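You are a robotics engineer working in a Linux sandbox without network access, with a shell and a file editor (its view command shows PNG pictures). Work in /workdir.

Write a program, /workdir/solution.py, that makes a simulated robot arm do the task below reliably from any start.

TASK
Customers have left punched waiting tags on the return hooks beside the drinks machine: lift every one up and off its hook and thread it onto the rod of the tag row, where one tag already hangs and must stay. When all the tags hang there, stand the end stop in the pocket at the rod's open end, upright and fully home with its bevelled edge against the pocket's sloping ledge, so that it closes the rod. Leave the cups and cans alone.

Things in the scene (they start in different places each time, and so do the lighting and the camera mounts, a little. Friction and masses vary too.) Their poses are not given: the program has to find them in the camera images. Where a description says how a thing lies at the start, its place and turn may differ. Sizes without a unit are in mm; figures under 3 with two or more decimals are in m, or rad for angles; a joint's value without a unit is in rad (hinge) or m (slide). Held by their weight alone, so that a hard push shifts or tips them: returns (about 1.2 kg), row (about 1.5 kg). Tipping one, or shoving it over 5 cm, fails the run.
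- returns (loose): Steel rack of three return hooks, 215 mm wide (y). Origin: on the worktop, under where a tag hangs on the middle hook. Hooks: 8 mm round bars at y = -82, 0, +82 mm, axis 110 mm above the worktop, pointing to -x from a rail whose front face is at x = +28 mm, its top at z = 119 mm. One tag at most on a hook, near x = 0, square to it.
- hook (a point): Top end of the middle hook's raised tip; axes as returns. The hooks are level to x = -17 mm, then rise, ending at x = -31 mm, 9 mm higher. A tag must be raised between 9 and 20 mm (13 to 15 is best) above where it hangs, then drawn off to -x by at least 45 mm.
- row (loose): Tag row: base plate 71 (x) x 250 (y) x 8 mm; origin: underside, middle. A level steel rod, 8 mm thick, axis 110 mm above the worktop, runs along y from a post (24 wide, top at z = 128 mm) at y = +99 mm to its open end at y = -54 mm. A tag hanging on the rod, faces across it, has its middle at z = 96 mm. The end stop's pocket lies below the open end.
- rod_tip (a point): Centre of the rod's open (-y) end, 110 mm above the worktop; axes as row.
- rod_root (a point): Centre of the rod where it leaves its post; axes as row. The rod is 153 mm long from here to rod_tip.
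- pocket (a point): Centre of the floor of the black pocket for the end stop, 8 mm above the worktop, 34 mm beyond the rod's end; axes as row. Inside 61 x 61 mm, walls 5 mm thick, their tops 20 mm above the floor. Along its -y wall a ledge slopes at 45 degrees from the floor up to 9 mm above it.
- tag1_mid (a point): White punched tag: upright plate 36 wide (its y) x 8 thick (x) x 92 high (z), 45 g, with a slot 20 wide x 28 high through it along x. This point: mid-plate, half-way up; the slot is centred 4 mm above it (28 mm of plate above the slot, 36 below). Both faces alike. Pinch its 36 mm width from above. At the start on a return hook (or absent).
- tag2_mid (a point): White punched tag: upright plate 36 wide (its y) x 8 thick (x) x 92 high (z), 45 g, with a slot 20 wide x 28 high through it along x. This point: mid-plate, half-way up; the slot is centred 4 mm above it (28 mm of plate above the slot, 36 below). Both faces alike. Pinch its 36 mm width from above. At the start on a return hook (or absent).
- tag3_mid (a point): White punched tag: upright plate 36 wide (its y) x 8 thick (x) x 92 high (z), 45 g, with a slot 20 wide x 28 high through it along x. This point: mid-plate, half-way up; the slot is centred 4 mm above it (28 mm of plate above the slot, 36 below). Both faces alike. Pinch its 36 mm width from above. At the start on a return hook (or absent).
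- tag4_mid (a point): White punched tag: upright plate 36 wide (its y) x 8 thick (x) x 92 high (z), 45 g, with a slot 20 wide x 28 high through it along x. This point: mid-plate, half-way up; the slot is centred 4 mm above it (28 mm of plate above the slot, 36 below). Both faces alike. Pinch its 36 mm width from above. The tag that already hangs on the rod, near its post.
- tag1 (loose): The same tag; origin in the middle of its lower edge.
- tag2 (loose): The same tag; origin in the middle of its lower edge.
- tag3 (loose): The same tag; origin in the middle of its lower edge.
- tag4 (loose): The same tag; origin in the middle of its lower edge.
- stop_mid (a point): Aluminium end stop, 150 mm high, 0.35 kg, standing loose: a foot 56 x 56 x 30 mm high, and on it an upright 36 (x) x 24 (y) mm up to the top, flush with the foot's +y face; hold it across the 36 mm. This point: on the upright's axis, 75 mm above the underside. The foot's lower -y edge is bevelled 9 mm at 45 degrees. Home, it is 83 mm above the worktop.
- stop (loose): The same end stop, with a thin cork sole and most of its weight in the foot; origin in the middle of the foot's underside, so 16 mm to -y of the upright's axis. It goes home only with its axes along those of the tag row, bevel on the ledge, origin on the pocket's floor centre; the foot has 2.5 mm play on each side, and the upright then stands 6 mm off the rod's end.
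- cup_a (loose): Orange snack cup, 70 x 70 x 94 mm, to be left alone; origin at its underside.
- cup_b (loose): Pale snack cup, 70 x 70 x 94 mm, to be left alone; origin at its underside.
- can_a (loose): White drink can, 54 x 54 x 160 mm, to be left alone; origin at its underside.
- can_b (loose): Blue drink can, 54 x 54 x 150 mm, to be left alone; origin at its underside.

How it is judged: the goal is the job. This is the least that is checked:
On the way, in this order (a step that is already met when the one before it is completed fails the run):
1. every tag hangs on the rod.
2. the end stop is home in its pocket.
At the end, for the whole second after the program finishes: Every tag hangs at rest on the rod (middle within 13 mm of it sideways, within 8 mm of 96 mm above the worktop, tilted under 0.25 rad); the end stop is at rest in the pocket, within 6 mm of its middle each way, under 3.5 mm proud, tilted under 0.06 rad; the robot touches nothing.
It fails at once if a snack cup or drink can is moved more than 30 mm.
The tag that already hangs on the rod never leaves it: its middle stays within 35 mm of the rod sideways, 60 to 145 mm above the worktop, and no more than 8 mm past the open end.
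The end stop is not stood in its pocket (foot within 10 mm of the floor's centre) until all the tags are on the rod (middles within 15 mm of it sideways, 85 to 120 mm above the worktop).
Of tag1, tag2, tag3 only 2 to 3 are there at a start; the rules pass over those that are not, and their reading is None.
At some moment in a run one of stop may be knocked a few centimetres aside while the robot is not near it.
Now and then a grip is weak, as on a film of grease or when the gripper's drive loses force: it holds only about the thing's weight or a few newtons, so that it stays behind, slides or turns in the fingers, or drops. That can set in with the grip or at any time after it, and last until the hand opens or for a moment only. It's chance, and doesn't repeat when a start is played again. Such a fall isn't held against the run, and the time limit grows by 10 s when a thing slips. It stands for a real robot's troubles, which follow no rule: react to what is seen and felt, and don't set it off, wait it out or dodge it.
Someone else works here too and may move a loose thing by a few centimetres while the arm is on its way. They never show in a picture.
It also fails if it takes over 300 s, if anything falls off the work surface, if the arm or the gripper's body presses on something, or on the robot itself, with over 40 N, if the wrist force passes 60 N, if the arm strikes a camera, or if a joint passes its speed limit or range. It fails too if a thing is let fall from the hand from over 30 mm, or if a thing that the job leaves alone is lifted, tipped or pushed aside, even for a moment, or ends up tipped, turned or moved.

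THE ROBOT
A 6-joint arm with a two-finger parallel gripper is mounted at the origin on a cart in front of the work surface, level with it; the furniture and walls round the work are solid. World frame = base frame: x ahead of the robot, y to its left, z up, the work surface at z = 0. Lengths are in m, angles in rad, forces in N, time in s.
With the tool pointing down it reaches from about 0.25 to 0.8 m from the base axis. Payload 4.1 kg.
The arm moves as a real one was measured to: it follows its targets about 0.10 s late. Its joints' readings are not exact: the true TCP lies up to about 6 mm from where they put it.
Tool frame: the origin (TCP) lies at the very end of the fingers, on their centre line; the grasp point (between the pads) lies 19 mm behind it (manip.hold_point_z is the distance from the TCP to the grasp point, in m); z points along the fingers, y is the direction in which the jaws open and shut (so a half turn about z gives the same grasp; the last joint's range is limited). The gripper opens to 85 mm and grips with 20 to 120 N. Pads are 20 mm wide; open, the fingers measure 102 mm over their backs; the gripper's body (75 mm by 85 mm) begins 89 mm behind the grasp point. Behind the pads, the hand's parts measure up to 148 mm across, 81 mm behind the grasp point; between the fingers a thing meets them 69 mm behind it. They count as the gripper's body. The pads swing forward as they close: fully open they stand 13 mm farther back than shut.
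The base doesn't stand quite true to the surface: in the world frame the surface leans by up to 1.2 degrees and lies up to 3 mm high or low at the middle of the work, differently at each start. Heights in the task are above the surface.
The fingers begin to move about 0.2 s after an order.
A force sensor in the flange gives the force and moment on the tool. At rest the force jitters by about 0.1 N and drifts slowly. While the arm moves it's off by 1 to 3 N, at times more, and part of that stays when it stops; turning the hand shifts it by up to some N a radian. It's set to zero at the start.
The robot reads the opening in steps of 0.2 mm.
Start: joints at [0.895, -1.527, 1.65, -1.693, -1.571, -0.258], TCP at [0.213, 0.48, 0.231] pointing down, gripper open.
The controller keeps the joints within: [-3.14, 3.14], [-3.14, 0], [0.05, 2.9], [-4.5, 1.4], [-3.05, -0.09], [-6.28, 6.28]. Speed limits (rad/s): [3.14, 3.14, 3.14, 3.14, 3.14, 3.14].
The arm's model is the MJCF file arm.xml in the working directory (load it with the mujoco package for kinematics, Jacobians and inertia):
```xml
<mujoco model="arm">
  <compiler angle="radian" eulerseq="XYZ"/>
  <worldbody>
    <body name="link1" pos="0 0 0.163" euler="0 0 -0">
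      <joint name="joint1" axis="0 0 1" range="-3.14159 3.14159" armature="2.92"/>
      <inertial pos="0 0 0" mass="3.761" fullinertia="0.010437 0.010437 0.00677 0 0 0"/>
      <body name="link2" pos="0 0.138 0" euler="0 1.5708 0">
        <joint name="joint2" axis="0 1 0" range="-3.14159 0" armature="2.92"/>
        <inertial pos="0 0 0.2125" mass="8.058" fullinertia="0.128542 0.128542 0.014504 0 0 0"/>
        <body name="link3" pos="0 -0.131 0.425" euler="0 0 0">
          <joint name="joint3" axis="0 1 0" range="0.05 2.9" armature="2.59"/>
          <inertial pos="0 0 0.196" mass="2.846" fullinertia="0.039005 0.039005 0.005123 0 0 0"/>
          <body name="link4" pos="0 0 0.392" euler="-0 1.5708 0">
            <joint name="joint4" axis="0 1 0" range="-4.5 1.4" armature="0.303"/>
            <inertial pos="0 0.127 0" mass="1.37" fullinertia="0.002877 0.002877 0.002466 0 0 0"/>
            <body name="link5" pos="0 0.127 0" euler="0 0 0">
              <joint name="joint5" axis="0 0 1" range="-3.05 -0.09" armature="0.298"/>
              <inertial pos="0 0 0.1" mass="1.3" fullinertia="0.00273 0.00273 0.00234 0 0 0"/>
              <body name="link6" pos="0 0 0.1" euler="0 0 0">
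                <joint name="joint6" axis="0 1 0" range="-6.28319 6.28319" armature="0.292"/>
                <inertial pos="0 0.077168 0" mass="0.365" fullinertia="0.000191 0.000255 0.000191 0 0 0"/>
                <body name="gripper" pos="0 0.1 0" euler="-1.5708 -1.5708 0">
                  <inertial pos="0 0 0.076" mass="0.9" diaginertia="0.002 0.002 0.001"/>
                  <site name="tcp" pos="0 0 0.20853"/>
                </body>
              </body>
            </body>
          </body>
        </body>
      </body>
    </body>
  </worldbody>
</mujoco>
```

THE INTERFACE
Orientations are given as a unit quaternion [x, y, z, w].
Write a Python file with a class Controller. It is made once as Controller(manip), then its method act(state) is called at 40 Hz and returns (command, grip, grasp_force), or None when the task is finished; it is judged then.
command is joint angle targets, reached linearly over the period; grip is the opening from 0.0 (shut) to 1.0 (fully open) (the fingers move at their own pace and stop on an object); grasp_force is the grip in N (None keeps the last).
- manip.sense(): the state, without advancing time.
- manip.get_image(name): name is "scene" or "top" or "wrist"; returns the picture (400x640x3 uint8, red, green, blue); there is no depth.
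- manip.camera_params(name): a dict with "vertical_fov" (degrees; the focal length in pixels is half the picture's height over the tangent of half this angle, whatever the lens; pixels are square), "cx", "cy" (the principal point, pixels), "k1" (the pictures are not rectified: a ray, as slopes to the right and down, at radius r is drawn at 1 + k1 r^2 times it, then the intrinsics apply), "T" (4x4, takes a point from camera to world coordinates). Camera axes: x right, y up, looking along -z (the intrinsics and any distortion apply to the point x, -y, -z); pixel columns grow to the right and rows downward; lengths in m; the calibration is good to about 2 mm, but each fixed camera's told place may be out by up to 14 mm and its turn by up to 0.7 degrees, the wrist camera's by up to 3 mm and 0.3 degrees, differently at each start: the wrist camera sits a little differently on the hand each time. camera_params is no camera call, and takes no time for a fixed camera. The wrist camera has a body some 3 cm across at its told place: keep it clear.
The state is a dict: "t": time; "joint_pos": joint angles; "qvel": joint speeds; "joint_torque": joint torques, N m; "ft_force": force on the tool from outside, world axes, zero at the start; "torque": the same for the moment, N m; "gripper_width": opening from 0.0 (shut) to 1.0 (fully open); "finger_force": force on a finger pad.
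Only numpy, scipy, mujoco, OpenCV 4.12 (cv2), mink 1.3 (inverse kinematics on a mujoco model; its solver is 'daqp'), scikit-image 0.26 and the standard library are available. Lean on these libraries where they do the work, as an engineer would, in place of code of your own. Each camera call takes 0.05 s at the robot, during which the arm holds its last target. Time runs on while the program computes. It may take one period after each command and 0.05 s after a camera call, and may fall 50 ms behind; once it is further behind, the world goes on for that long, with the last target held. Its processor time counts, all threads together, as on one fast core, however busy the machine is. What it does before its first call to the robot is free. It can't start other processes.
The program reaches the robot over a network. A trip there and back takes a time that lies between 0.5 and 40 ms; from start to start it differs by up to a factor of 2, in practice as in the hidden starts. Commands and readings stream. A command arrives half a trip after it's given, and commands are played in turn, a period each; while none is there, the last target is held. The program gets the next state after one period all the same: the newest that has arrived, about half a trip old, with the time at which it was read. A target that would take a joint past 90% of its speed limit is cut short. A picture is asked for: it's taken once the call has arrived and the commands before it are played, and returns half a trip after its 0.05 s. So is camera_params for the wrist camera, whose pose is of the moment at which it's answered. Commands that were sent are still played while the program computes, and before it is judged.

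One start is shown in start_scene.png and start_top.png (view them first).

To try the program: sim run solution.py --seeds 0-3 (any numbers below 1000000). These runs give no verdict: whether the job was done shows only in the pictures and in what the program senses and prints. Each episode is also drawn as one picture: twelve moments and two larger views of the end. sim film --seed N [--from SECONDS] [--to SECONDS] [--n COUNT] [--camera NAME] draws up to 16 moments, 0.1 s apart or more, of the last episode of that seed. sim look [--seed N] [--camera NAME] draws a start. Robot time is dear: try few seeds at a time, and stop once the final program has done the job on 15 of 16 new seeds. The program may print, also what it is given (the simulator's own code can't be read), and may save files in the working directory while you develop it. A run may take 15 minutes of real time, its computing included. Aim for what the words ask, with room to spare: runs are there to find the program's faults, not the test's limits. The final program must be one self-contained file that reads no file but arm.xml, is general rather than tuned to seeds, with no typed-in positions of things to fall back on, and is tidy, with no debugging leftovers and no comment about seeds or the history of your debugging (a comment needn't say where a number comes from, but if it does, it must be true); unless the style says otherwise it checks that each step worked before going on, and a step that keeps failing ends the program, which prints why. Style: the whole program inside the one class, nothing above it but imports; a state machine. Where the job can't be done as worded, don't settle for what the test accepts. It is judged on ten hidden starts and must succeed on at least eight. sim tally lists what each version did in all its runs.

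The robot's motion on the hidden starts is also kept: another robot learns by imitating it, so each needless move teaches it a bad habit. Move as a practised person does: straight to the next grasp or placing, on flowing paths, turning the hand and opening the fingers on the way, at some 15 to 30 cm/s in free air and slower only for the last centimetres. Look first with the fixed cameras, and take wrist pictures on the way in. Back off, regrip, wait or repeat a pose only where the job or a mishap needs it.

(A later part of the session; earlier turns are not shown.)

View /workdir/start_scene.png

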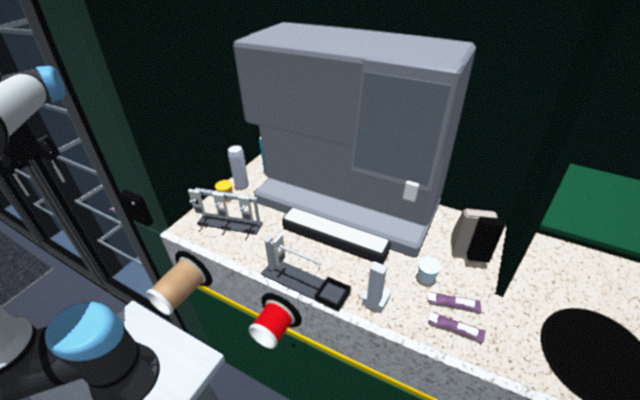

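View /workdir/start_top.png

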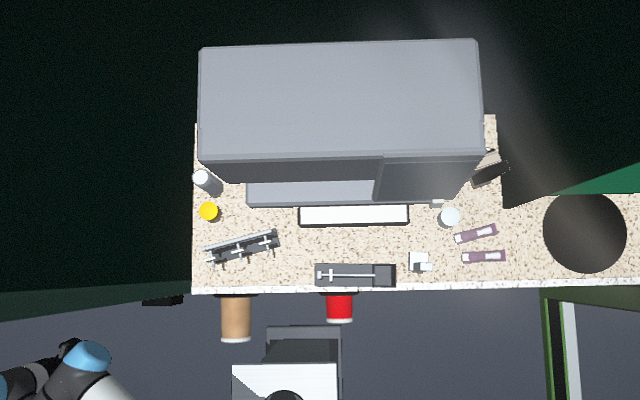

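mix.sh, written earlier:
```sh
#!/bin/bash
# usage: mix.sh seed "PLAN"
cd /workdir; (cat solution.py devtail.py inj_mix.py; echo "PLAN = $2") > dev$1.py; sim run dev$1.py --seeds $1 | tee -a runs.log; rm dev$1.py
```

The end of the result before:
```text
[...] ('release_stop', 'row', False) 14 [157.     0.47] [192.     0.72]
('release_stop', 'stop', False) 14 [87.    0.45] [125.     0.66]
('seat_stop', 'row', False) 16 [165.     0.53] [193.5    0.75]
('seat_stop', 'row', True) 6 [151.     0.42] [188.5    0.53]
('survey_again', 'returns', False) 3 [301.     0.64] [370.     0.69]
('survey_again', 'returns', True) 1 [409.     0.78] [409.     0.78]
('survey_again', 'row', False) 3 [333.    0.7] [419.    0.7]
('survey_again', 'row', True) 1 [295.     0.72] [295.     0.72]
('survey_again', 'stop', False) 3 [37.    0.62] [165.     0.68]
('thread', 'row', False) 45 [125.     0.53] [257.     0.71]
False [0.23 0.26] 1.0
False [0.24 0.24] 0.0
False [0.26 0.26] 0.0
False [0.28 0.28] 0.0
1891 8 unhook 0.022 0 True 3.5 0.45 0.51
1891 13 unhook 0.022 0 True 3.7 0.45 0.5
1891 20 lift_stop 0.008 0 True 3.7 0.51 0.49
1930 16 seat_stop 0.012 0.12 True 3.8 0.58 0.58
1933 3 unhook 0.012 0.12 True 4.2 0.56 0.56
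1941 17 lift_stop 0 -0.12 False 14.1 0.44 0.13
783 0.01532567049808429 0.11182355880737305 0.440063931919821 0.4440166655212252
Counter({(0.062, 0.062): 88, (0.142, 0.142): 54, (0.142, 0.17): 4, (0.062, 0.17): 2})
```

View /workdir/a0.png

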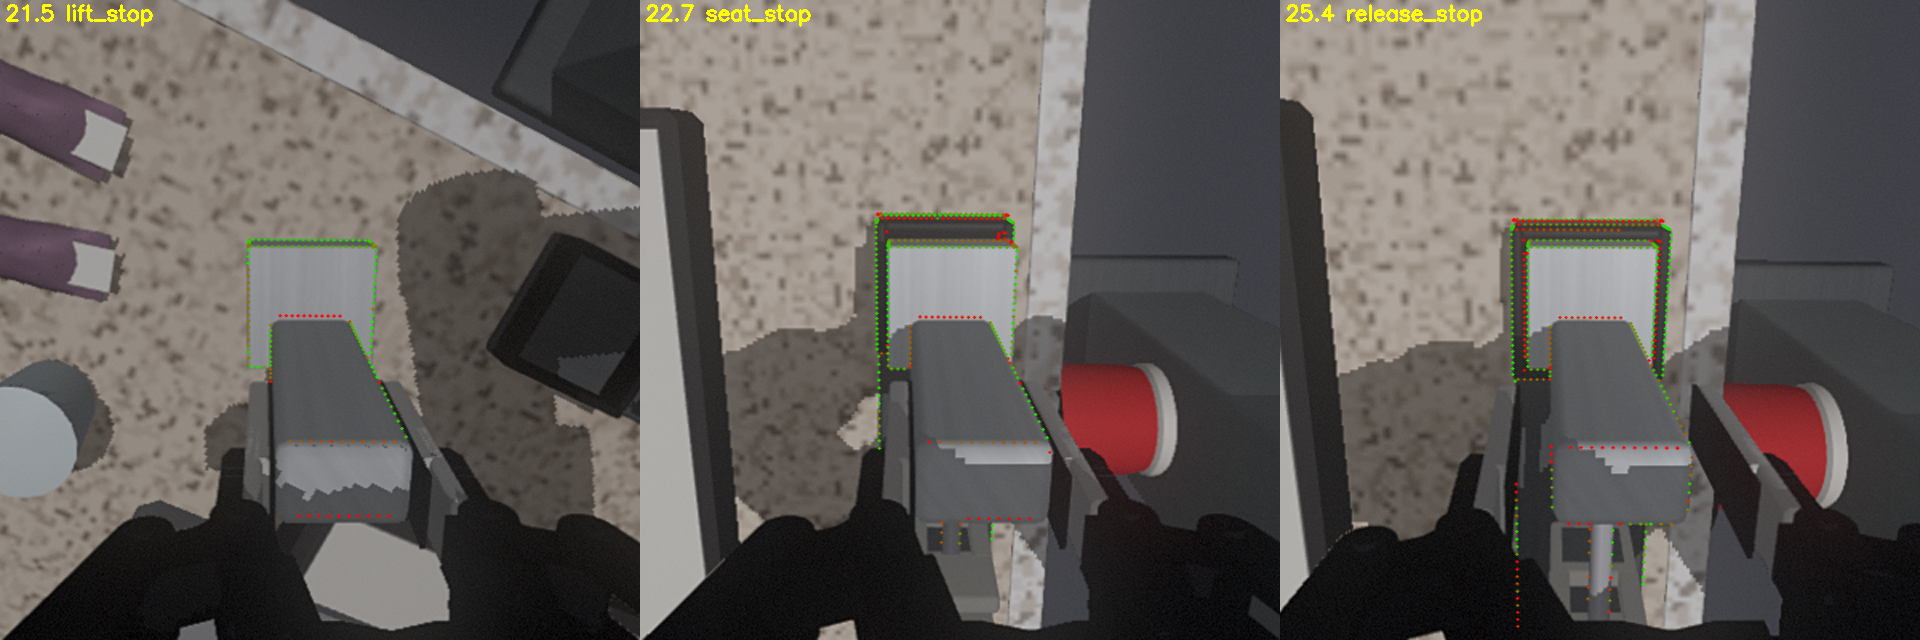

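```bash
cd /workdir && for s in 139 221 179 228; do ./mix.sh $s "[]" > o$s & done; wait; for s in 139 221 179 228; do grep -v "  v[0-9]* \|>>\|INJECT" o$s; done; grep -A9 "seat_stop" o179 | cut -c1-120
```

```text
seed 139: ran (29.22 s, 0.55 s of it while the program computed)
  peaks (forces smoothed over 0.04 s; joint_speed as a share of its limit): {'wrist_N': 11.36, 'joint_speed': 0.76}
  printed:
    Done at 27.7 s: 2 tags threaded and the stop is home.
    saved /workdir/data/r6927.pkl
seed 139 drawn, picture: /workdir/pics/film_69_139.png
1 run
seed 221: stopped at 24.18 s: the arm or the gripper's body pressed on something with over 40 N (gripper body on coffee_machine_1_c5) (24.18 s, 0.94 s of it while the program computed)
  peaks (forces smoothed over 0.04 s; joint_speed as a share of its limit): {'wrist_N': 40.87, 'joint_speed': 0.8}; upsets: ['stop was moved 17 mm at 8.9 s']
  printed:
    22.9 s, stop: it bumped into something
    23.7 s, stop: it bumped into something
seed 221 drawn, picture: /workdir/pics/film_66_221.png
1 run
seed 179: ran (37.45 s, 0.59 s of it while the program computed)
  peaks (forces smoothed over 0.04 s; joint_speed as a share of its limit): {'wrist_N': 12.35, 'joint_speed': 0.76}
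  printed:
    Done at 35.9 s: 3 tags threaded and the stop is home.
    saved /workdir/data/r6921.pkl
seed 179 drawn, picture: /workdir/pics/film_68_179.png
1 run
seed 228: ran (30.16 s, 0.7 s of it while the program computed)
  peaks (forces smoothed over 0.04 s; joint_speed as a share of its limit): {'wrist_N': 9.79, 'joint_speed': 0.76}
  printed:
    21.6 s, stop: it slipped as it was lifted
    Done at 28.6 s: 2 tags threaded and the stop is home.
    saved /workdir/data/r6920.pkl
seed 228 drawn, picture: /workdir/pics/film_67_228.png
1 run
    32.52 >> seat_stop stop
    32.67    v20 row score 0.77 world [488.0 -218.6 -2.9] [8.5 1.2 -1.6] 8 ms
    32.67    v20 stop score 0.63 hand [15.9 0.1 -103.6] [89.3 -0.2 -0.6] 4 ms
    32.67    v20 stop score 0.63 hand [15.9 0.1 -103.6] [89.3 -0.2 -0.6] 20 ms
    34.80 >> release_stop stop
    35.23    v21 row score 0.61 world [487.9 -218.3 -2.5] [8.7 1.2 -1.5] 4 ms
    35.23    v21 stop score 0.63 world [500.9 -305.7 7.1] [8.1 1.1 -1.1] 4 ms
    35.23 >> finish stop
    Done at 35.9 s: 3 tags threaded and the stop is home.
    saved /workdir/data/r6921.pkl
```

```bash
cd /workdir && tail -32 o221 | cut -c1-120; python3 show.py 6927 | sed -n 12,34p
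```

View /workdir/pics/film_66_221.png

```text
    12.69    v9 returns score 0.52 world [434.5 152.4 -5.3] [-5.5 -1.0 -0.8] 33 ms
    12.69    v9 left tag score 0.35 returns [2.4 82.7 96.1] [0.6 -0.0 0.4] 8 ms
    12.69    v9 left tag score 0.35 returns [2.4 82.7 96.1] [0.6 -0.0 0.4] 28 ms
    12.69    v9 middle tag score 0.32 returns [-2.2 0.1 96.0] [0.5 0.0 -0.0] 4 ms
    12.69    v9 middle tag score 0.32 returns [-2.2 0.1 96.0] [0.5 0.0 -0.0] 28 ms
    12.69 >> grasp left tag
    14.33 >> unhook left tag
    15.16    v10 left tag score 0.40 hand [-2.3 0.0 -3.6] [180.0 -7.7 0.3] 6 ms
    15.16    v10 left tag score 0.43 hand [-1.5 0.2 -1.9] [179.9 -7.8 0.4] 20 ms
    15.16    v10 left tag score 0.43 hand [-1.5 0.2 -1.9] [179.9 -7.8 0.4] 72 ms
    15.72 >> bring_tag left tag
    18.56    v11 row score 0.63 world [460.4 -184.8 -4.4] [-6.9 0.2 -1.2] 30 ms
    18.56    v11 left tag score 0.46 hand [-2.3 -0.1 -2.9] [-179.7 -8.0 0.5] 4 ms
    18.56    v11 left tag score 0.48 hand [-1.7 0.0 -1.7] [-179.8 -8.1 0.7] 27 ms
    19.45 >> thread left tag
    19.57    v12 row score 0.62 world [460.9 -184.1 -4.2] [-7.0 0.2 -1.3] 10 ms
    19.57    v12 left tag score 0.46 hand [-2.4 -0.1 -3.2] [-179.5 -8.2 0.6] 4 ms
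    19.57    v12 left tag score 0.47 hand [-1.7 0.1 -1.8] [-179.6 -8.2 0.7] 20 ms
    20.34 >> release_tag left tag
    20.81    v13 left tag score 0.43 row [0.1 12.4 96.3] [-89.8 0.3 0.6] 7 ms
    21.23 >> reach_stop stop
    22.56 >> bumped stop
    22.9 s, stop: it bumped into something
    22.93 >> let_go stop
    23.01 >> reach_stop stop
    23.36 >> bumped stop
    23.7 s, stop: it bumped into something
    23.73 >> let_go stop
    23.81 >> reach_stop stop
    24.13 >> bumped stop
seed 221 drawn, picture: /workdir/pics/film_66_221.png
1 run
0.04    v1 right tag score 0.50 returns [5.1 -83.2 95.8] [-0.2 -0.7 0.3] 4 ms
0.53    v2 left finger score 0.58 hand [-0.7 43.0 14.4] [-0.0 0.0 180.0] 9 ms
1.85 >> reach_tag left tag
3.10    v3 returns score 0.48 world [439.7 147.9 5.4] [17.3 -0.2 0.4] 32 ms
3.10    v3 left tag score 0.55 returns [3.2 83.4 96.2] [0.6 0.4 0.1] 8 ms
3.10    v3 middle tag score 0.08 returns [20.4 2.1 96.1] [-1.0 -1.1 0.0] 4 ms
3.10    v3 middle tag score 0.09 returns [0.0 3.5 94.5] [-9.4 -4.2 -21.4] 24 ms
3.10    v3 right tag score 0.62 returns [5.4 -82.2 96.1] [-0.7 0.4 -0.2] 4 ms
3.10 >> grasp left tag
4.83 >> unhook left tag
5.26    v4 left tag score 0.57 hand [-5.8 -0.3 -2.1] [-179.9 -19.0 0.2] 4 ms
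5.26    v4 left tag score 0.61 hand [-5.3 -0.2 -1.1] [-179.9 -19.0 0.2] 20 ms
5.71 >> bring_tag left tag
9.32    v5 row score 0.75 world [511.3 -182.8 2.1] [-6.3 0.4 0.8] 31 ms
9.32    v5 left tag score 0.65 hand [-5.4 -0.5 -1.3] [-179.3 -18.9 0.4] 0 ms
9.32    v5 left tag score 0.67 hand [-6.1 -0.7 -2.7] [-179.0 -18.8 0.2] 24 ms
10.20 >> thread left tag
10.31    v6 row score 0.66 world [511.1 -183.6 3.0] [-6.3 0.5 0.4] 12 ms
10.31    v6 left tag score 0.73 hand [-5.8 -0.6 -2.1] [-179.3 -18.9 0.3] 0 ms
10.31    v6 left tag score 0.73 hand [-5.8 -0.6 -2.1] [-179.3 -18.9 0.3] 16 ms
11.26 >> release_tag left tag
11.69    v7 left tag score 0.59 row [-0.0 37.8 95.9] [-90.2 -0.1 1.9] 8 ms
12.12 >> reach_tag right tag
```

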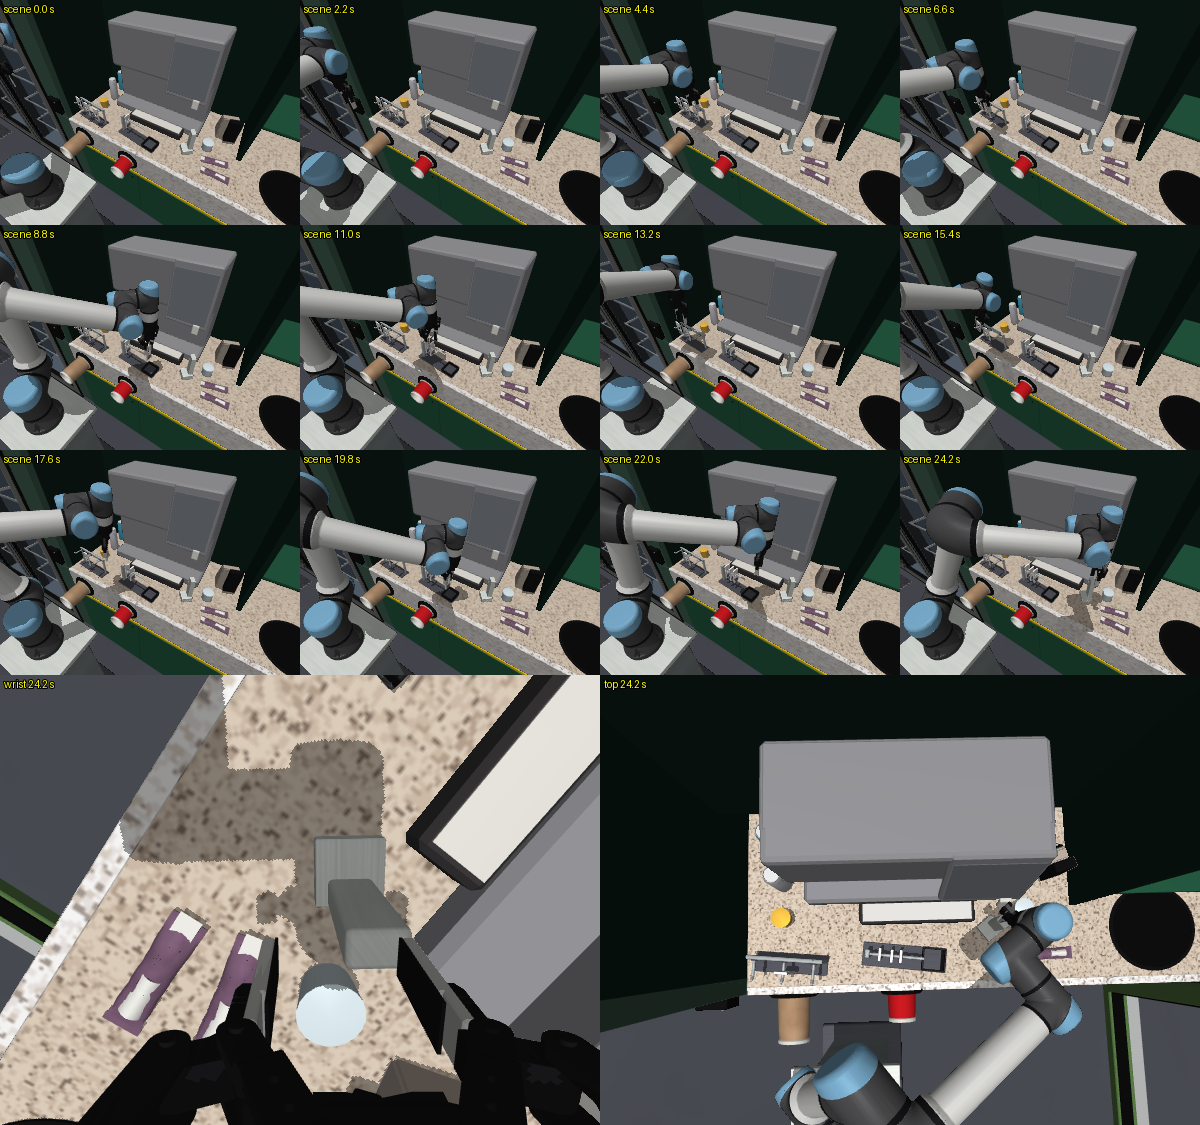

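```bash
cd /workdir && sed -n 1,620p solution.py
```

```bash
cd /workdir && sed -n 620,1300p solution.py
```

```bash
cd /workdir && cat o221 | cut -c1-220 | head -120; cat mix.sh; cat devtail.py; cat show.py
```

```text
from itertools import product

import cv2
import mink
import mujoco
import numpy as np
from numpy.linalg import inv, norm, solve
from scipy.interpolate import CubicHermiteSpline
from scipy.spatial.distance import cdist
from scipy.spatial.transform import Rotation
from skimage.feature import peak_local_max


class Controller:
    """Moves the waiting tags from the return hooks to the rod, then closes the rod with the end stop.

    A state machine. Each state is a generator that yields once per control period and returns the
    next state; `act` also switches state when the grip weakens or is lost, or the hand bumps into
    something. Things are found by fitting their outlines to the pictures: the top camera gives the
    layout and the wrist camera the final poses. Poses are 4x4 matrices in the world frame. A tag's
    origin is its middle, and its -x face is the one that goes towards the rod's post. The `subject`
    is the thing being dealt with, and `riders` lists the tags that hang on the rack and on the row.
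    """

    PERIOD, EXPOSURE = 0.025, 0.05
    FAST, NEAR, CREEP, ACCELERATION = 0.28, 0.13, 0.011, 1.1
    FULL_OPENING, OPENING, NARROW_OPENING = 0.085, 0.058, 0.050
    TAG_SQUEEZE, STOP_SQUEEZE = 20.0, 30.0
    MAX_SETBACKS = 4

    # The fingertips wait HOVER above a grasp, and pass over everything at OVERHEAD above the worktop.
    HOVER, OVERHEAD = 0.058, 0.19

    # The furniture, with some margin: the worktop's x from its front edge to the machine, and the x and y of the
    # post at its front left corner. With the fingertips at y < LANE the whole hand passes that post.
    WORKTOP_FRONT, MACHINE_FRONT, POST, LANE = 0.36, 0.58, (0.413, 0.277), 0.195
    REACH = 0.8

    # The hand's outermost corners in its own axes: knuckles, body and camera.
    HAND_CORNERS = np.array([*product((-0.012, 0.012), (-0.074, 0.074), [-0.1]),
                             *product((-0.038, 0.038), (-0.043, 0.043), (-0.11, -0.33)),
                             *product([0.095], (-0.035, 0.0), [-0.19])])

    # Lengths in the rack's and the row's own axes. A tag's middle hangs at HANG; it is raised by HOOK_LIFT
    # to leave its hook and by SLOT_LIFT to slide along the rod.
    HOOKS = {"left tag": 0.082, "middle tag": 0.0, "right tag": -0.082}
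    HANG, HOOK_LIFT, SLOT_LIFT = 0.096, 0.0145, 0.009
    ROD_TIP, ROD_PLACES = -0.054, (0.038, 0.013, -0.012)
    POCKET, POCKET_DEPTH = (0.0, -0.088, 0.008), 0.020

    # A tag and the stop are both pinched across WIDTH. A tag that hangs more than ASKEW off plumb is hung again.
    WIDTH, ASKEW = 0.036, 0.15
    SLIGHT_LEAN, MAX_HAND_LEAN, MAX_TAG_LEAN = np.radians((22, 60, 36))
    HAND_PARTS = ("left finger", "right finger", "palm")

    # Log brightness of a material's top face against the worktop's, and its warmth, log(R*R / (G*B)).
    TONES = {"worktop": (0.0, 0.26), "plate": (-0.65, -0.10), "black": (-1.6, -0.03), "steel": (-0.05, -0.03),
             "white": (0.1, 0.04), "label": (-0.5, -0.03), "finger": (-0.5, 0.0), "linkage": (np.nan, np.nan)}
    TONE_SCALE = np.array([0.5, 0.15])
    PLAN_CELL = 0.005

    # How far a fit may stray: standard deviations along and about the thing's own x, y and z.
    ON_PLAN = (0.01, 0.01, 0.001, 0.002, 0.002, 0.1)
    STANDING = (0.01, 0.01, 0.005, 0.01, 0.01, 0.05)
    SETTLED = (0.004, 0.004, 0.002, 0.005, 0.005, 0.02)
    HANGING = (0.004, 0.003, 0.001, 0.03, 0.03, 0.06)
    LOOSE = (0.006, 0.006, 0.006, 0.12, 0.12, 0.12)
    TAG_IN_HAND = (0.003, 0.002, 0.005, 0.01, 0.06, 0.04)
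    STOP_IN_HAND = (0.002, 0.003, 0.004, 0.02, 0.008, 0.02)

    # Shares of an outline that the picture must bear out.
    SURE_FIT, GOOD_FIT, FAIR_FIT = 0.45, 0.38, 0.29

    def __init__(self, manip):
        self.manip = manip
        self.arm = mink.Configuration(mujoco.MjModel.from_xml_path("arm.xml"))
        self.arm_data = mujoco.MjData(self.arm.model)
        self.tcp_task = mink.FrameTask("tcp", "site", position_cost=1.0, orientation_cost=0.3)
        self.build_scene()
        self.poses, self.riders = {}, {"returns": [], "row": []}
        self.subject = self.held = self.in_hand = None
        self.touched, self.threaded, self.setbacks = set(), [], {}
        self.layout_is_rough, self.clutter, self.ruled_out = True, None, None
        self.cameras = {name: manip.camera_params(name) for name in ("top", "scene", "wrist")}
        self.state = manip.sense()
        self.arm.update(self.state["joint_pos"])
        self.mount = inv(self.hand()) @ self.cameras["wrist"]["T"]
        self.goal, self.strokes = self.coordinates(self.hand()), []
        self.opening, self.firm = self.FULL_OPENING, False
        self.force = np.array(self.state["ft_force"])
        self.guard(None)
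        self.enter(self.survey)

    # ---------------------------------------------------------------- the state machine

    def act(self, state):
        self.state = state
        self.force = 0.5 * (self.force + state["ft_force"])
        squeeze = self.STOP_SQUEEZE if self.subject == "stop" else self.TAG_SQUEEZE
        was_firm, self.firm = self.firm, state["finger_force"] > 0.7 * squeeze
        if self.held and self.width() < self.WIDTH - 0.008:
            self.enter(self.lost_hold)
        elif self.force_limit and norm(self.push()) > self.force_limit:
            self.enter(self.bumped)
        elif self.held and self.on_slip and was_firm and not self.firm:
            self.enter(self.on_slip)
        while True:
            try:
                next(self.routine)
                return self.joint_targets(), self.opening / self.FULL_OPENING, squeeze
            except StopIteration as finished:
                if finished.value is None:
                    return None
                self.enter(finished.value)

    def enter(self, state):
        self.routine = state()

    def guard(self, limit, resume=None, on_slip=None):
        """From now on a change in wrist force above `limit` is a bump; work goes on at `resume` after a mishap."""
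        self.force_limit, self.force_zero, self.resume, self.on_slip = limit, self.force, resume, on_slip

    def retry(self, reason, state):
        """The state to go on with after a setback, or None, which ends the program, if it keeps recurring."""
        reason = f"{self.subject or 'survey'}: {reason}"
        self.setbacks[reason] = self.setbacks.get(reason, 0) + 1
        if self.setbacks[reason] > self.MAX_SETBACKS:
            print(f"Giving up after {self.setbacks[reason]} times, {reason}")
            return None
        print(f"{self.state['t']:.1f} s, {reason}")
        return state

    def next_job(self):
        waiting = [tag for tag in self.HOOKS if tag in self.riders["returns"]]
        if not waiting and len(self.threaded) < len(self.HOOKS) - 1:
            self.riders["returns"] = [tag for tag in self.HOOKS if tag not in self.threaded]
            self.poses.update({tag: self.on_hook(tag) for tag in self.riders["returns"]})
            self.subject = self.riders["returns"][0]
            return self.retry("fewer than two tags were found", self.reach_tag)
        self.subject = waiting[0] if waiting else "stop"
        return self.reach_tag if waiting else self.reach_stop

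    def tick_off(self):
        self.threaded.append(self.subject)
        self.riders["row"].append(self.subject)
        return self.next_job()

    def seek(self):
        """The state that looks for the subject, chosen by where it left the fingers."""
        if self.subject == "stop":
            return self.reach_stop
        position = self.poses[self.subject][:3, 3]
        across, along, height = self.in_axes_of("row", position)
        if abs(across) < 0.02 and along > self.ROD_TIP - 0.01 and abs(height - self.HANG) < 0.04:
            return self.check_rod
        if norm(position - self.on_hook(self.subject)[:3, 3]) < 0.06:
            self.poses[self.subject] = self.on_hook(self.subject)
            self.set_waiting(self.subject, True)
            return self.reach_tag
        return self.find_tag

    # ---------------------------------------------------------------- states: the tags

    def survey(self):
        """Find everything with the fixed cameras and the wrist camera's true seat on the hand, and set off."""
        yield
        top = self.fixed_view("top")
        if not self.find_layout(top):
            return self.retry("the row, the rack and the stop were not all found", self.survey)
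        self.subject = self.first_tag([top, self.fixed_view("scene")])
        self.calibrate_mount(self.wrist_view())
        turned = self.lookout(self.subject)
        turned[:3, 3] = self.goal[:3]
        self.opening = self.OPENING
        yield from self.go(self.in_lane(turned), lead=0.4)
        return self.reach_tag

    def reach_tag(self):
        """Come over the next tag and measure it, and see which hooks still carry one."""
        self.opening = self.OPENING
        self.guard(20.0, self.let_go)
        yield from self.go(self.lookout(self.subject), lead=0.03)
        view = self.wrist_view()
        rough = self.poses["returns"]
        if not self.track("returns", view):
            return self.retry("the rack is not in sight", self.survey_again)
        if self.layout_is_rough:
            for name in ("row", "stop"):
                self.shift([name], self.poses["returns"] @ inv(rough) @ self.poses[name])
            self.layout_is_rough = False
        self.check_hooks(view)
        if self.subject in self.riders["returns"]:
            return self.grasp
        if self.subject not in self.touched:
            return self.next_job()
        self.poses[self.subject] = self.on_hook(self.subject)
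        return self.retry("it has left its hook", self.find_tag)

    def grasp(self):
        """Line up with the tag or the stop, come down round it and close."""
        name = self.subject
        then = self.lift_stop if name == "stop" else self.unhook if name in self.riders["returns"] else self.straighten
        hand, self.poses[name] = self.grasp_of(name)
        hover = hand @ self.frame((0, 0, -self.HOVER))
        self.guard(10.0, self.let_go)
        self.touched.add(name)
        if self.leans(hover):
            yield from self.go(self.in_lane(hover), lead=0.15)
        yield from self.go(hover, lead=0.2)
        yield from self.go(hand, self.NEAR, lead=0.12)
        return then if (yield from self.take_hold()) else self.retry("the fingers did not close on it", self.let_go)

    def unhook(self):
        """Raise the tag over the hook's tip, see that it came along, and draw it off."""
        self.guard(None)
        along = self.held_in("returns")[0, 3]
        way = along, min(along, -0.050)
        for _ in range(3):
            yield from self.carry(self.over_hook(way, self.HOOK_LIFT)[0], self.NEAR)
            yield from self.wait(0.05)
            seen = self.check_hold(self.wrist_view())
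            secure = seen and self.firm and self.in_hand[2, 3] < 0.024
            if not secure or abs(self.held_in("returns")[2, 3] - self.HANG - self.HOOK_LIFT) < 0.003:
                break
        else:
            secure = False
        if not secure and along > -0.020:
            if seen:
                yield from self.carry(self.over_hook([along], 0.003)[0], self.NEAR)
            return self.retry("it is slipping on the hook", self.let_go)
        self.guard(5.0, self.unhook, self.slipping)
        yield from self.carry(self.over_hook(way, self.HOOK_LIFT)[1], 0.16, lead=0.12)
        return self.bring_tag

    def bring_tag(self):
        """Carry the tag over everything to the rod's open end, and measure the row on the way down."""
        self.guard(20.0, self.bring_tag)
        yield from self.rise(0.220, lead=0.45)
        yield from self.carry(self.offered(self.ROD_TIP - 0.024, 0.120), lead=0.08)
        view = self.wrist_view()
        if not self.track("row", view):
            return self.retry("the row is not in sight", self.survey_again)
        if not self.check_hold(view):
            return self.retry("it cannot be made out in the fingers", self.bring_tag)
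        self.guard(10.0, self.bring_tag)
        yield from self.carry(self.offered(self.ROD_TIP - 0.024, 0.120), lead=0.25)
        yield from self.carry(self.offered(self.ROD_TIP - 0.020, self.SLOT_LIFT), 0.22)
        return self.thread

    def thread(self):
        """Line the slot up with the rod, slide the tag along it and lower it onto it."""
        yield from self.wait(0.025)
        view = self.wrist_view()
        if not (self.track("row", view, close=True) and self.check_hold(view)):
            return self.retry("the slot and the rod cannot be made out", self.thread)
        place = self.next_place()
        along = (self.held_in("row") @ [0, 0, 0.004, 1])[1]
        self.guard(5.0, self.thread, self.slipping)
        yield from self.carry(self.offered(along, self.SLOT_LIFT), self.NEAR, lead=0.15)
        yield from self.carry(self.offered(place, self.SLOT_LIFT), self.NEAR, lead=0.2)
        yield from self.carry(self.offered(place, 0.003), self.NEAR, lead=0.1)
        return self.release_tag

    def release_tag(self):
        """Open, see that the tag hangs well on the rod, and rise clear of it."""
        leaning, place = abs(self.lean(self.in_hand)) > self.SLIGHT_LEAN, self.on_rod(self.next_place())
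        yield from self.open_fingers()
        if leaning or not (self.hangs(self.subject, self.wrist_view(), [place], 0.012) and self.hangs_well()):
            return self.check_rod
        yield from self.rise(0.180, lead=0.25)
        return self.tick_off()

    # ---------------------------------------------------------------- states: the end stop

    def reach_stop(self):
        """Come over the stop and measure it."""
        self.opening = self.OPENING
        self.guard(20.0, self.let_go)
        hover = self.lookout("stop")
        yield from self.go(hover, lead=0.03)
        view = self.wrist_view()
        if not self.track("stop", view):
            self.ruled_out = hover[:2, 3]
            return self.retry("it is not in sight", self.survey_again)
        if self.stop_is_home():
            return self.finish
        moved = inv(hover) @ self.lookout("stop")
        if norm(moved[:3, 3]) > 0.06 or moved[0, 0] < np.cos(0.8):
            return self.retry("it has been moved", self.reach_stop)
        return self.grasp

    def lift_stop(self):
        """Lift the stop off the worktop and see that it came along."""
        standing, grasped = self.poses["stop"], self.in_hand
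        self.guard(25.0, self.let_go)
        yield from self.carry(standing @ self.frame((0, 0, 0.030)), 0.2, lead=0.03)
        seen = self.check_hold(self.wrist_view())
        if seen and self.firm and norm((self.in_hand - grasped)[:3, 3]) < 0.012:
            return self.bring_stop
        yield from self.carry(standing @ self.frame((0, 0, 0.004)), self.NEAR if seen else 2 * self.CREEP)
        return self.retry("it slipped as it was lifted", self.let_go)
< truncated lines 302-326 >
... self.touch(hand, speed, 5.0)):
                break
        if self.held_in("row")[2, 3] - self.POCKET[2] < 0.007:
            return self.release_stop
        self.guard(None)
        yield from self.carry(self.in_pocket(rim + 0.010, 0.002), self.NEAR)
        return self.retry("it caught on the pocket", self.seat_stop)

    def release_stop(self):
        """Open and see that the stop is home."""
        yield from self.open_fingers()
        view = self.wrist_view()
        self.fit(["row"], view, self.SETTLED)
        if self.fit(["stop"], view, self.STANDING) > self.FAIR_FIT and self.stop_is_home():
            return self.finish
        return self.retry("it is not home", self.let_go)

    def finish(self):
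        yield from self.rise(0.185)
        print(f"Done at {self.state['t']:.1f} s: {len(self.threaded)} tags threaded and the stop is home.")

    # ---------------------------------------------------------------- states: mishaps

    def bumped(self):
        """Stop, and give way a little to the force, though never downwards."""
        resume, away = self.resume, self.frame(0.005 * np.maximum(self.unit(self.push()), (-1, -1, 0)))
        self.guard(None)
        self.halt()
        yield from self.go(away @ self.hand(), self.NEAR)
        yield from self.wait(0.2)
        return self.retry("it bumped into something", resume)

    def slipping(self):
        """The grip weakened in a close fit: stop there, and go on from a fresh look."""
        resume = self.resume
        self.guard(None)
        self.halt()
        yield from self.wait(0.25)
        self.check_hold(self.wrist_view())
        return self.retry("the grip weakened", resume)

    def stop_slipping(self):
        """The grip on the stop weakened on the way: see how far it slid, so as to carry it that much higher."""
        self.brake()
        yield from self.travel()
        self.check_hold(self.wrist_view())
        return self.retry("the grip weakened", self.bring_stop)

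    def let_go(self):
        """Open and back off upwards, to look and grasp afresh."""
        yield from self.open_fingers()
        yield from self.rise(0.165, lead=0.1)
        return self.seek()

    def lost_hold(self):
        """The fingers have shut on nothing: note where the thing should have come down."""
        fallen = self.hand() @ self.in_hand
        self.held, self.opening = None, self.OPENING
        self.guard(None)
        self.brake()
        yield from self.travel()
        if self.subject == "stop":
            fallen = self.frame((*fallen[:2, 3], self.worktop_height(fallen)), np.arctan2(fallen[1, 0], fallen[0, 0]))
        self.poses[self.subject] = fallen
        return self.retry("it fell from the fingers", self.let_go)

    def survey_again(self):
        """Draw back out of the top camera's sight of the worktop and find the layout afresh."""
        resume = self.resume
        yield from self.rise(0.26, lead=0.2)
        yield from self.go(self.frame((0.28, min(self.goal[1], 0.15), self.goal[2]), *self.goal[3:]))
        if not self.find_layout(self.fixed_view("top")):
            return self.retry("the row, the rack and the stop were not all found", self.survey_again)
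        return resume

    def check_rod(self):
        """Look at a tag that came down on the rod unguided, and take it again unless it hangs well."""
        tag, place = self.subject, self.next_place()
        self.guard(20.0, self.check_rod)
        self.poses[tag] = self.on_rod(np.clip(self.in_axes_of("row", self.poses[tag][:3, 3])[1], self.ROD_TIP, place))
        yield from self.rise(0.165, lead=0.2)
        yield from self.go(self.lookout(tag))
        yield from self.wait(0.3)
        view = self.wrist_view()
        self.track("row", view, close=True)
        places = [self.on_rod(along) for along in np.arange(place + 0.004, self.ROD_TIP + 0.006, -0.016)]
        if not self.hangs(tag, view, places, 0.008):
            return self.retry("it is not on the rod", self.find_tag)
        return self.tick_off() if self.hangs_well() else self.retry("it hangs askew or short of its place", self.grasp)

    def straighten(self):
        """Raise a tag taken again on the rod and set it upright."""
        yield from self.carry(self.offered(self.held_in("row")[1, 3], self.SLOT_LIFT), self.NEAR)
        return self.thread

    def find_tag(self):
        """Look down on the worktop round where the tag left the fingers, from a new spot after each miss."""
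        tag, last = self.subject, self.poses[self.subject]
        self.opening = self.OPENING
        self.guard(20.0, self.find_tag)
        yield from self.rise(self.OVERHEAD, lead=0.2)
        misses = self.setbacks.get(f"{tag}: it cannot be found", 0)
        x = self.MACHINE_FRONT - 0.09 - 0.04 * (misses % 2)
        y = min(last[1, 3] + 0.08 * ((misses + 1) // 2) * (-1) ** misses, self.LANE)
        yield from self.go(self.frame((x, y, self.worktop_height(last) + self.OVERHEAD), np.pi, roll=np.pi))
        yield from self.wait(0.15)
        view = self.wrist_view()
        for name in ("row", "returns", "stop"):
            if norm(self.poses[name][:2, 3] - (x, y)) < 0.22:
                self.track(name, view)
        if self.locate_fallen(view, last):
            return self.topple if abs(self.poses[tag][2, 1]) > 0.7 else self.pick_up
        self.poses[tag] = last
        return self.retry("it cannot be found", self.find_tag)

    def topple(self):
        """Push a tag that stands on its long edge over with one finger."""
        stroke = self.toppling_stroke(self.poses[self.subject])
        if stroke is None:
            return self.retry("there is no room to push it over", self.find_tag)
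        self.opening = self.NARROW_OPENING
        self.guard(10.0, self.find_tag)
        yield from self.come_down_to(stroke[0])
        self.guard(4.0, self.find_tag)
        yield from self.go(stroke[-1], 0.04)
        return self.retry("it has been pushed over to lie flat", self.find_tag)

    def pick_up(self):
        """Pinch a fallen tag across its width, looking twice on the way in and feeling for what it lies on."""
        tag = self.subject
        self.opening = self.NARROW_OPENING
        self.guard(10.0, self.find_tag)
        for distance in (0.11, 0.06):
            grasp = self.threading_grasp(self.poses[tag]) or next(self.grasps(self.poses[tag]), None)
            if grasp is None:
                return self.retry("there is no room to grasp it", self.find_tag)
            hand, expected = grasp
            above = hand @ self.frame((0, 0, -distance))
            lined_up = distance < 0.1 and abs(self.coordinates(above) - self.goal)[3:].max() < 0.3
            yield from self.go(above, self.NEAR) if lined_up else self.come_down_to(above)
            yield from self.wait(0.1)
            view = self.wrist_view()
            if self.locate([tag], view, [expected], (0.01, 0.01, 0.01), [0], 0.002, self.LOOSE) < self.FAIR_FIT:
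                self.poses[tag] = expected
                return self.retry("it cannot be found", self.find_tag)
        hand = self.frame((self.poses[tag] - expected)[:3, 3]) @ hand
        yield from self.go(hand @ self.frame((0, 0, -0.04)), self.NEAR, lead=0.1)
        yield from self.go(hand @ self.frame((0, 0, -0.003)), 0.06)
        self.guard(None)
        if (yield from self.touch(hand @ self.frame((0, 0, 0.016)), self.CREEP, 3.0)):
            yield from self.go(self.hand() @ self.frame((0, 0, -0.0018)), self.NEAR)
        if not (yield from self.take_hold()):
            yield from self.open_fingers()
            return self.retry("the fingers did not close on it", self.find_tag)
        yield from self.go(self.hand() @ self.frame((0, 0, -0.06)), self.NEAR)
        self.check_hold(self.wrist_view())
        return self.bring_tag if self.can_thread(self.in_hand) else self.lay_down

    def lay_down(self):
        """Put a tag that cannot be threaded as it is held flat on a free spot, to take it again from there."""
        flat = self.free_spot()
        if flat is None:
            print(f"Giving up, {self.subject}: there is no room to lay it down")
            return None
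        self.guard(12.0, self.lay_down)
        yield from self.come_down_to(self.frame((0, 0, 0.015)) @ flat @ inv(self.in_hand))
        self.guard(None)
        yield from self.touch(flat @ inv(self.in_hand), self.CREEP, 3.0)
        yield from self.open_fingers()
        return self.retry("it has been laid down to be taken again", self.find_tag)

    # ---------------------------------------------------------------- places for the hand and the things

    def grasp_of(self, name):
        """The hand's pose across a thing's 36 mm width, and the thing's once it is pinched."""
        return (self.stop_grasp(), self.poses["stop"]) if name == "stop" else self.tag_grasp(name)

    def tag_grasp(self, tag):
        """The grasp on a hanging tag, camera towards the hook's tip or the rod's post.

        The hand tilts with a tag that hangs askew, which would otherwise wedge between the fingers,
        and leans away from the corner post if it must, swinging the tag a little on its hook.
        """
        hanging = self.on_hook(tag) if tag in self.riders["returns"] else self.on_rod(0)
        hanging[:3, 3] = self.poses[tag][:3, 3]
        swing = -np.arcsin(hanging[:3, 1] @ self.poses[tag][:3, 2])
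        if abs(swing) > self.ASKEW / 2:
            hanging = hanging @ self.frame(roll=swing)
        for roll, pitch in np.radians([(0, 0), (4, 0), (0, 8), (8, 0), (4, 14), (8, 20)]):
            pinched = hanging @ self.about(0.014, roll=roll)
            hand = pinched @ self.about(0.022, pitch=pitch) @ self.frame((0, 0, 0.004), np.pi, roll=np.pi)
            if self.clears_post(hand):
                break
        return hand, pinched

    def stop_grasp(self):
        """The hand on the stop's upright, turned about if its camera would otherwise come near the machine."""
        hand = self.poses["stop"] @ self.frame((0, 0.016, 0.104), np.pi / 2, roll=np.pi)
        sweeps_past = self.coordinates(hand)[3] < 0
        too_near = hand[0, 0] > 0 and hand[0, 3] + 0.13 * hand[0, 0] > self.MACHINE_FRONT - 0.02
        return hand @ self.frame(yaw=np.pi) if sweeps_past or too_near else hand

    def lookout(self, name):
        """Where the hand looks at a thing from on its way in: upright above it, and within the lane."""
        if name == "stop":
            return self.stop_grasp() @ self.frame((0, 0, -self.HOVER))
        hanging = self.on_hook(name) if name in self.riders["returns"] else self.on_rod(0)
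        hanging[:3, 3] = self.poses[name][:3, 3]
        return self.in_lane(hanging @ self.frame((0, 0, 0.004 + self.HOVER), np.pi, roll=np.pi))

    def in_lane(self, hand):
        return self.frame((0, min(self.LANE - hand[1, 3], 0), 0)) @ hand

    def clears_post(self, hand):
        x, y, _ = (self.HAND_CORNERS @ hand[:3, :3].T + hand[:3, 3]).T
        return ((x > self.POST[0]) | (y < self.POST[1])).all()

    def leans(self, hand):
        """Whether the hand stands noticeably out of square with the worktop."""
        return -hand[:3, 2] @ self.poses["row"][:3, 2] < np.cos(0.05)

    def over_hook(self, alongs, lift):
        """Poses of the held tag along its hook, swung about its slot as far as the hand needs to clear the post."""
        for roll in np.radians(np.arange(0, 25, 2)):
            poses = [self.on_hook(self.held, along, lift) @ self.about(0.004, roll=roll) for along in alongs]
            if all(self.clears_post(pose @ inv(self.in_hand)) for pose in poses):
                break
        return poses

    def on_hook(self, tag, along=0.0, lift=0.0):
        return self.poses["returns"] @ self.frame((along, self.HOOKS[tag], self.HANG + lift))

    def on_rod(self, along, lift=0.0):
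        return self.poses["row"] @ self.frame((0, along, self.HANG + lift), -np.pi / 2)

    def next_place(self):
        return self.ROD_PLACES[len(self.threaded)]

    def in_pocket(self, height, back):
        return self.poses["row"] @ self.frame(np.add(self.POCKET, (0, -back, height)))

    def held_in(self, name):
        """The held thing's pose in another thing's axes, once the hand has reached its goal."""
        return inv(self.poses[name]) @ self.pose_of(self.goal) @ self.in_hand

    def in_axes_of(self, name, points):
        return (points - self.poses[name][:3, 3]) @ self.poses[name][:3, :3]

    def near_clutter(self, points, distance):
        """Whether a cup, a can or anything else seen in the survey stands this near to any of the points."""
        return (cdist(self.in_axes_of("row", points)[:, :2], self.clutter[:, :2]) < distance).any()

    def worktop_height(self, pose):
        """The height of the worktop under a pose, taking it as the plane that the row stands on."""
        normal, origin = self.poses["row"][:3, 2], self.poses["row"][:3, 3]
        return origin[2] - normal[:2] @ (pose[:2, 3] - origin[:2]) / normal[2]

    def workable(self, points):
        """Whether points lie over the part of the worktop that the arm can work on."""
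        x, y = points[..., 0], points[..., 1]
        on_worktop = (x > self.WORKTOP_FRONT - 0.007) & (x < self.MACHINE_FRONT) & (y < self.POST[1] - 0.015)
        return on_worktop & (np.hypot(x, y) < self.REACH)

    @staticmethod
    def lean(in_hand):
        """How far the hand leans from a held tag's top towards its +x face."""
        return np.arctan2(-in_hand[2, 0], -in_hand[2, 2])

    def can_thread(self, in_hand):
        """Whether a tag held like this can be threaded; the hand leans far only with its camera uppermost."""
        if self.lean(in_hand) > (self.MAX_HAND_LEAN + self.MAX_TAG_LEAN if in_hand[1, 1] > 0 else self.SLIGHT_LEAN):
            return False
        return all(self.has_room(self.offered(along, self.SLOT_LIFT, in_hand) @ inv(in_hand))
                   for along in (self.ROD_TIP - 0.02, self.next_place()))

    def offered(self, along, lift, in_hand=None):
        """The held tag at the rod: upright, or tilted about its slot by as much as the hand cannot lean.

        A tilted tag is held higher, as the upper edge of its slot dips towards the rod.
        """
        lean = self.lean(self.in_hand if in_hand is None else in_hand)
        tilt = lean - np.clip(lean, -self.SLIGHT_LEAN, self.MAX_HAND_LEAN)
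        lift += min(abs(tilt), 0.5) * (0.002 + 0.7 * max(self.SLOT_LIFT - lift, 0))
        return self.on_rod(along, lift) @ self.about(0.004, pitch=-tilt)

    def hangs_well(self):
        error = inv(self.on_rod(self.next_place())) @ self.poses[self.subject]
        return error[0, 3] < 0.009 and error[2, 2] > np.cos(self.ASKEW)

    def stop_is_home(self):
        error = inv(self.in_pocket(0, 0)) @ self.poses["stop"]
        turn = Rotation.from_matrix(error[:3, :3]).magnitude()
        return (abs(error[:3, 3]) < (0.005, 0.005, 0.006)).all() and turn < 0.1

    def clear_height(self):
```

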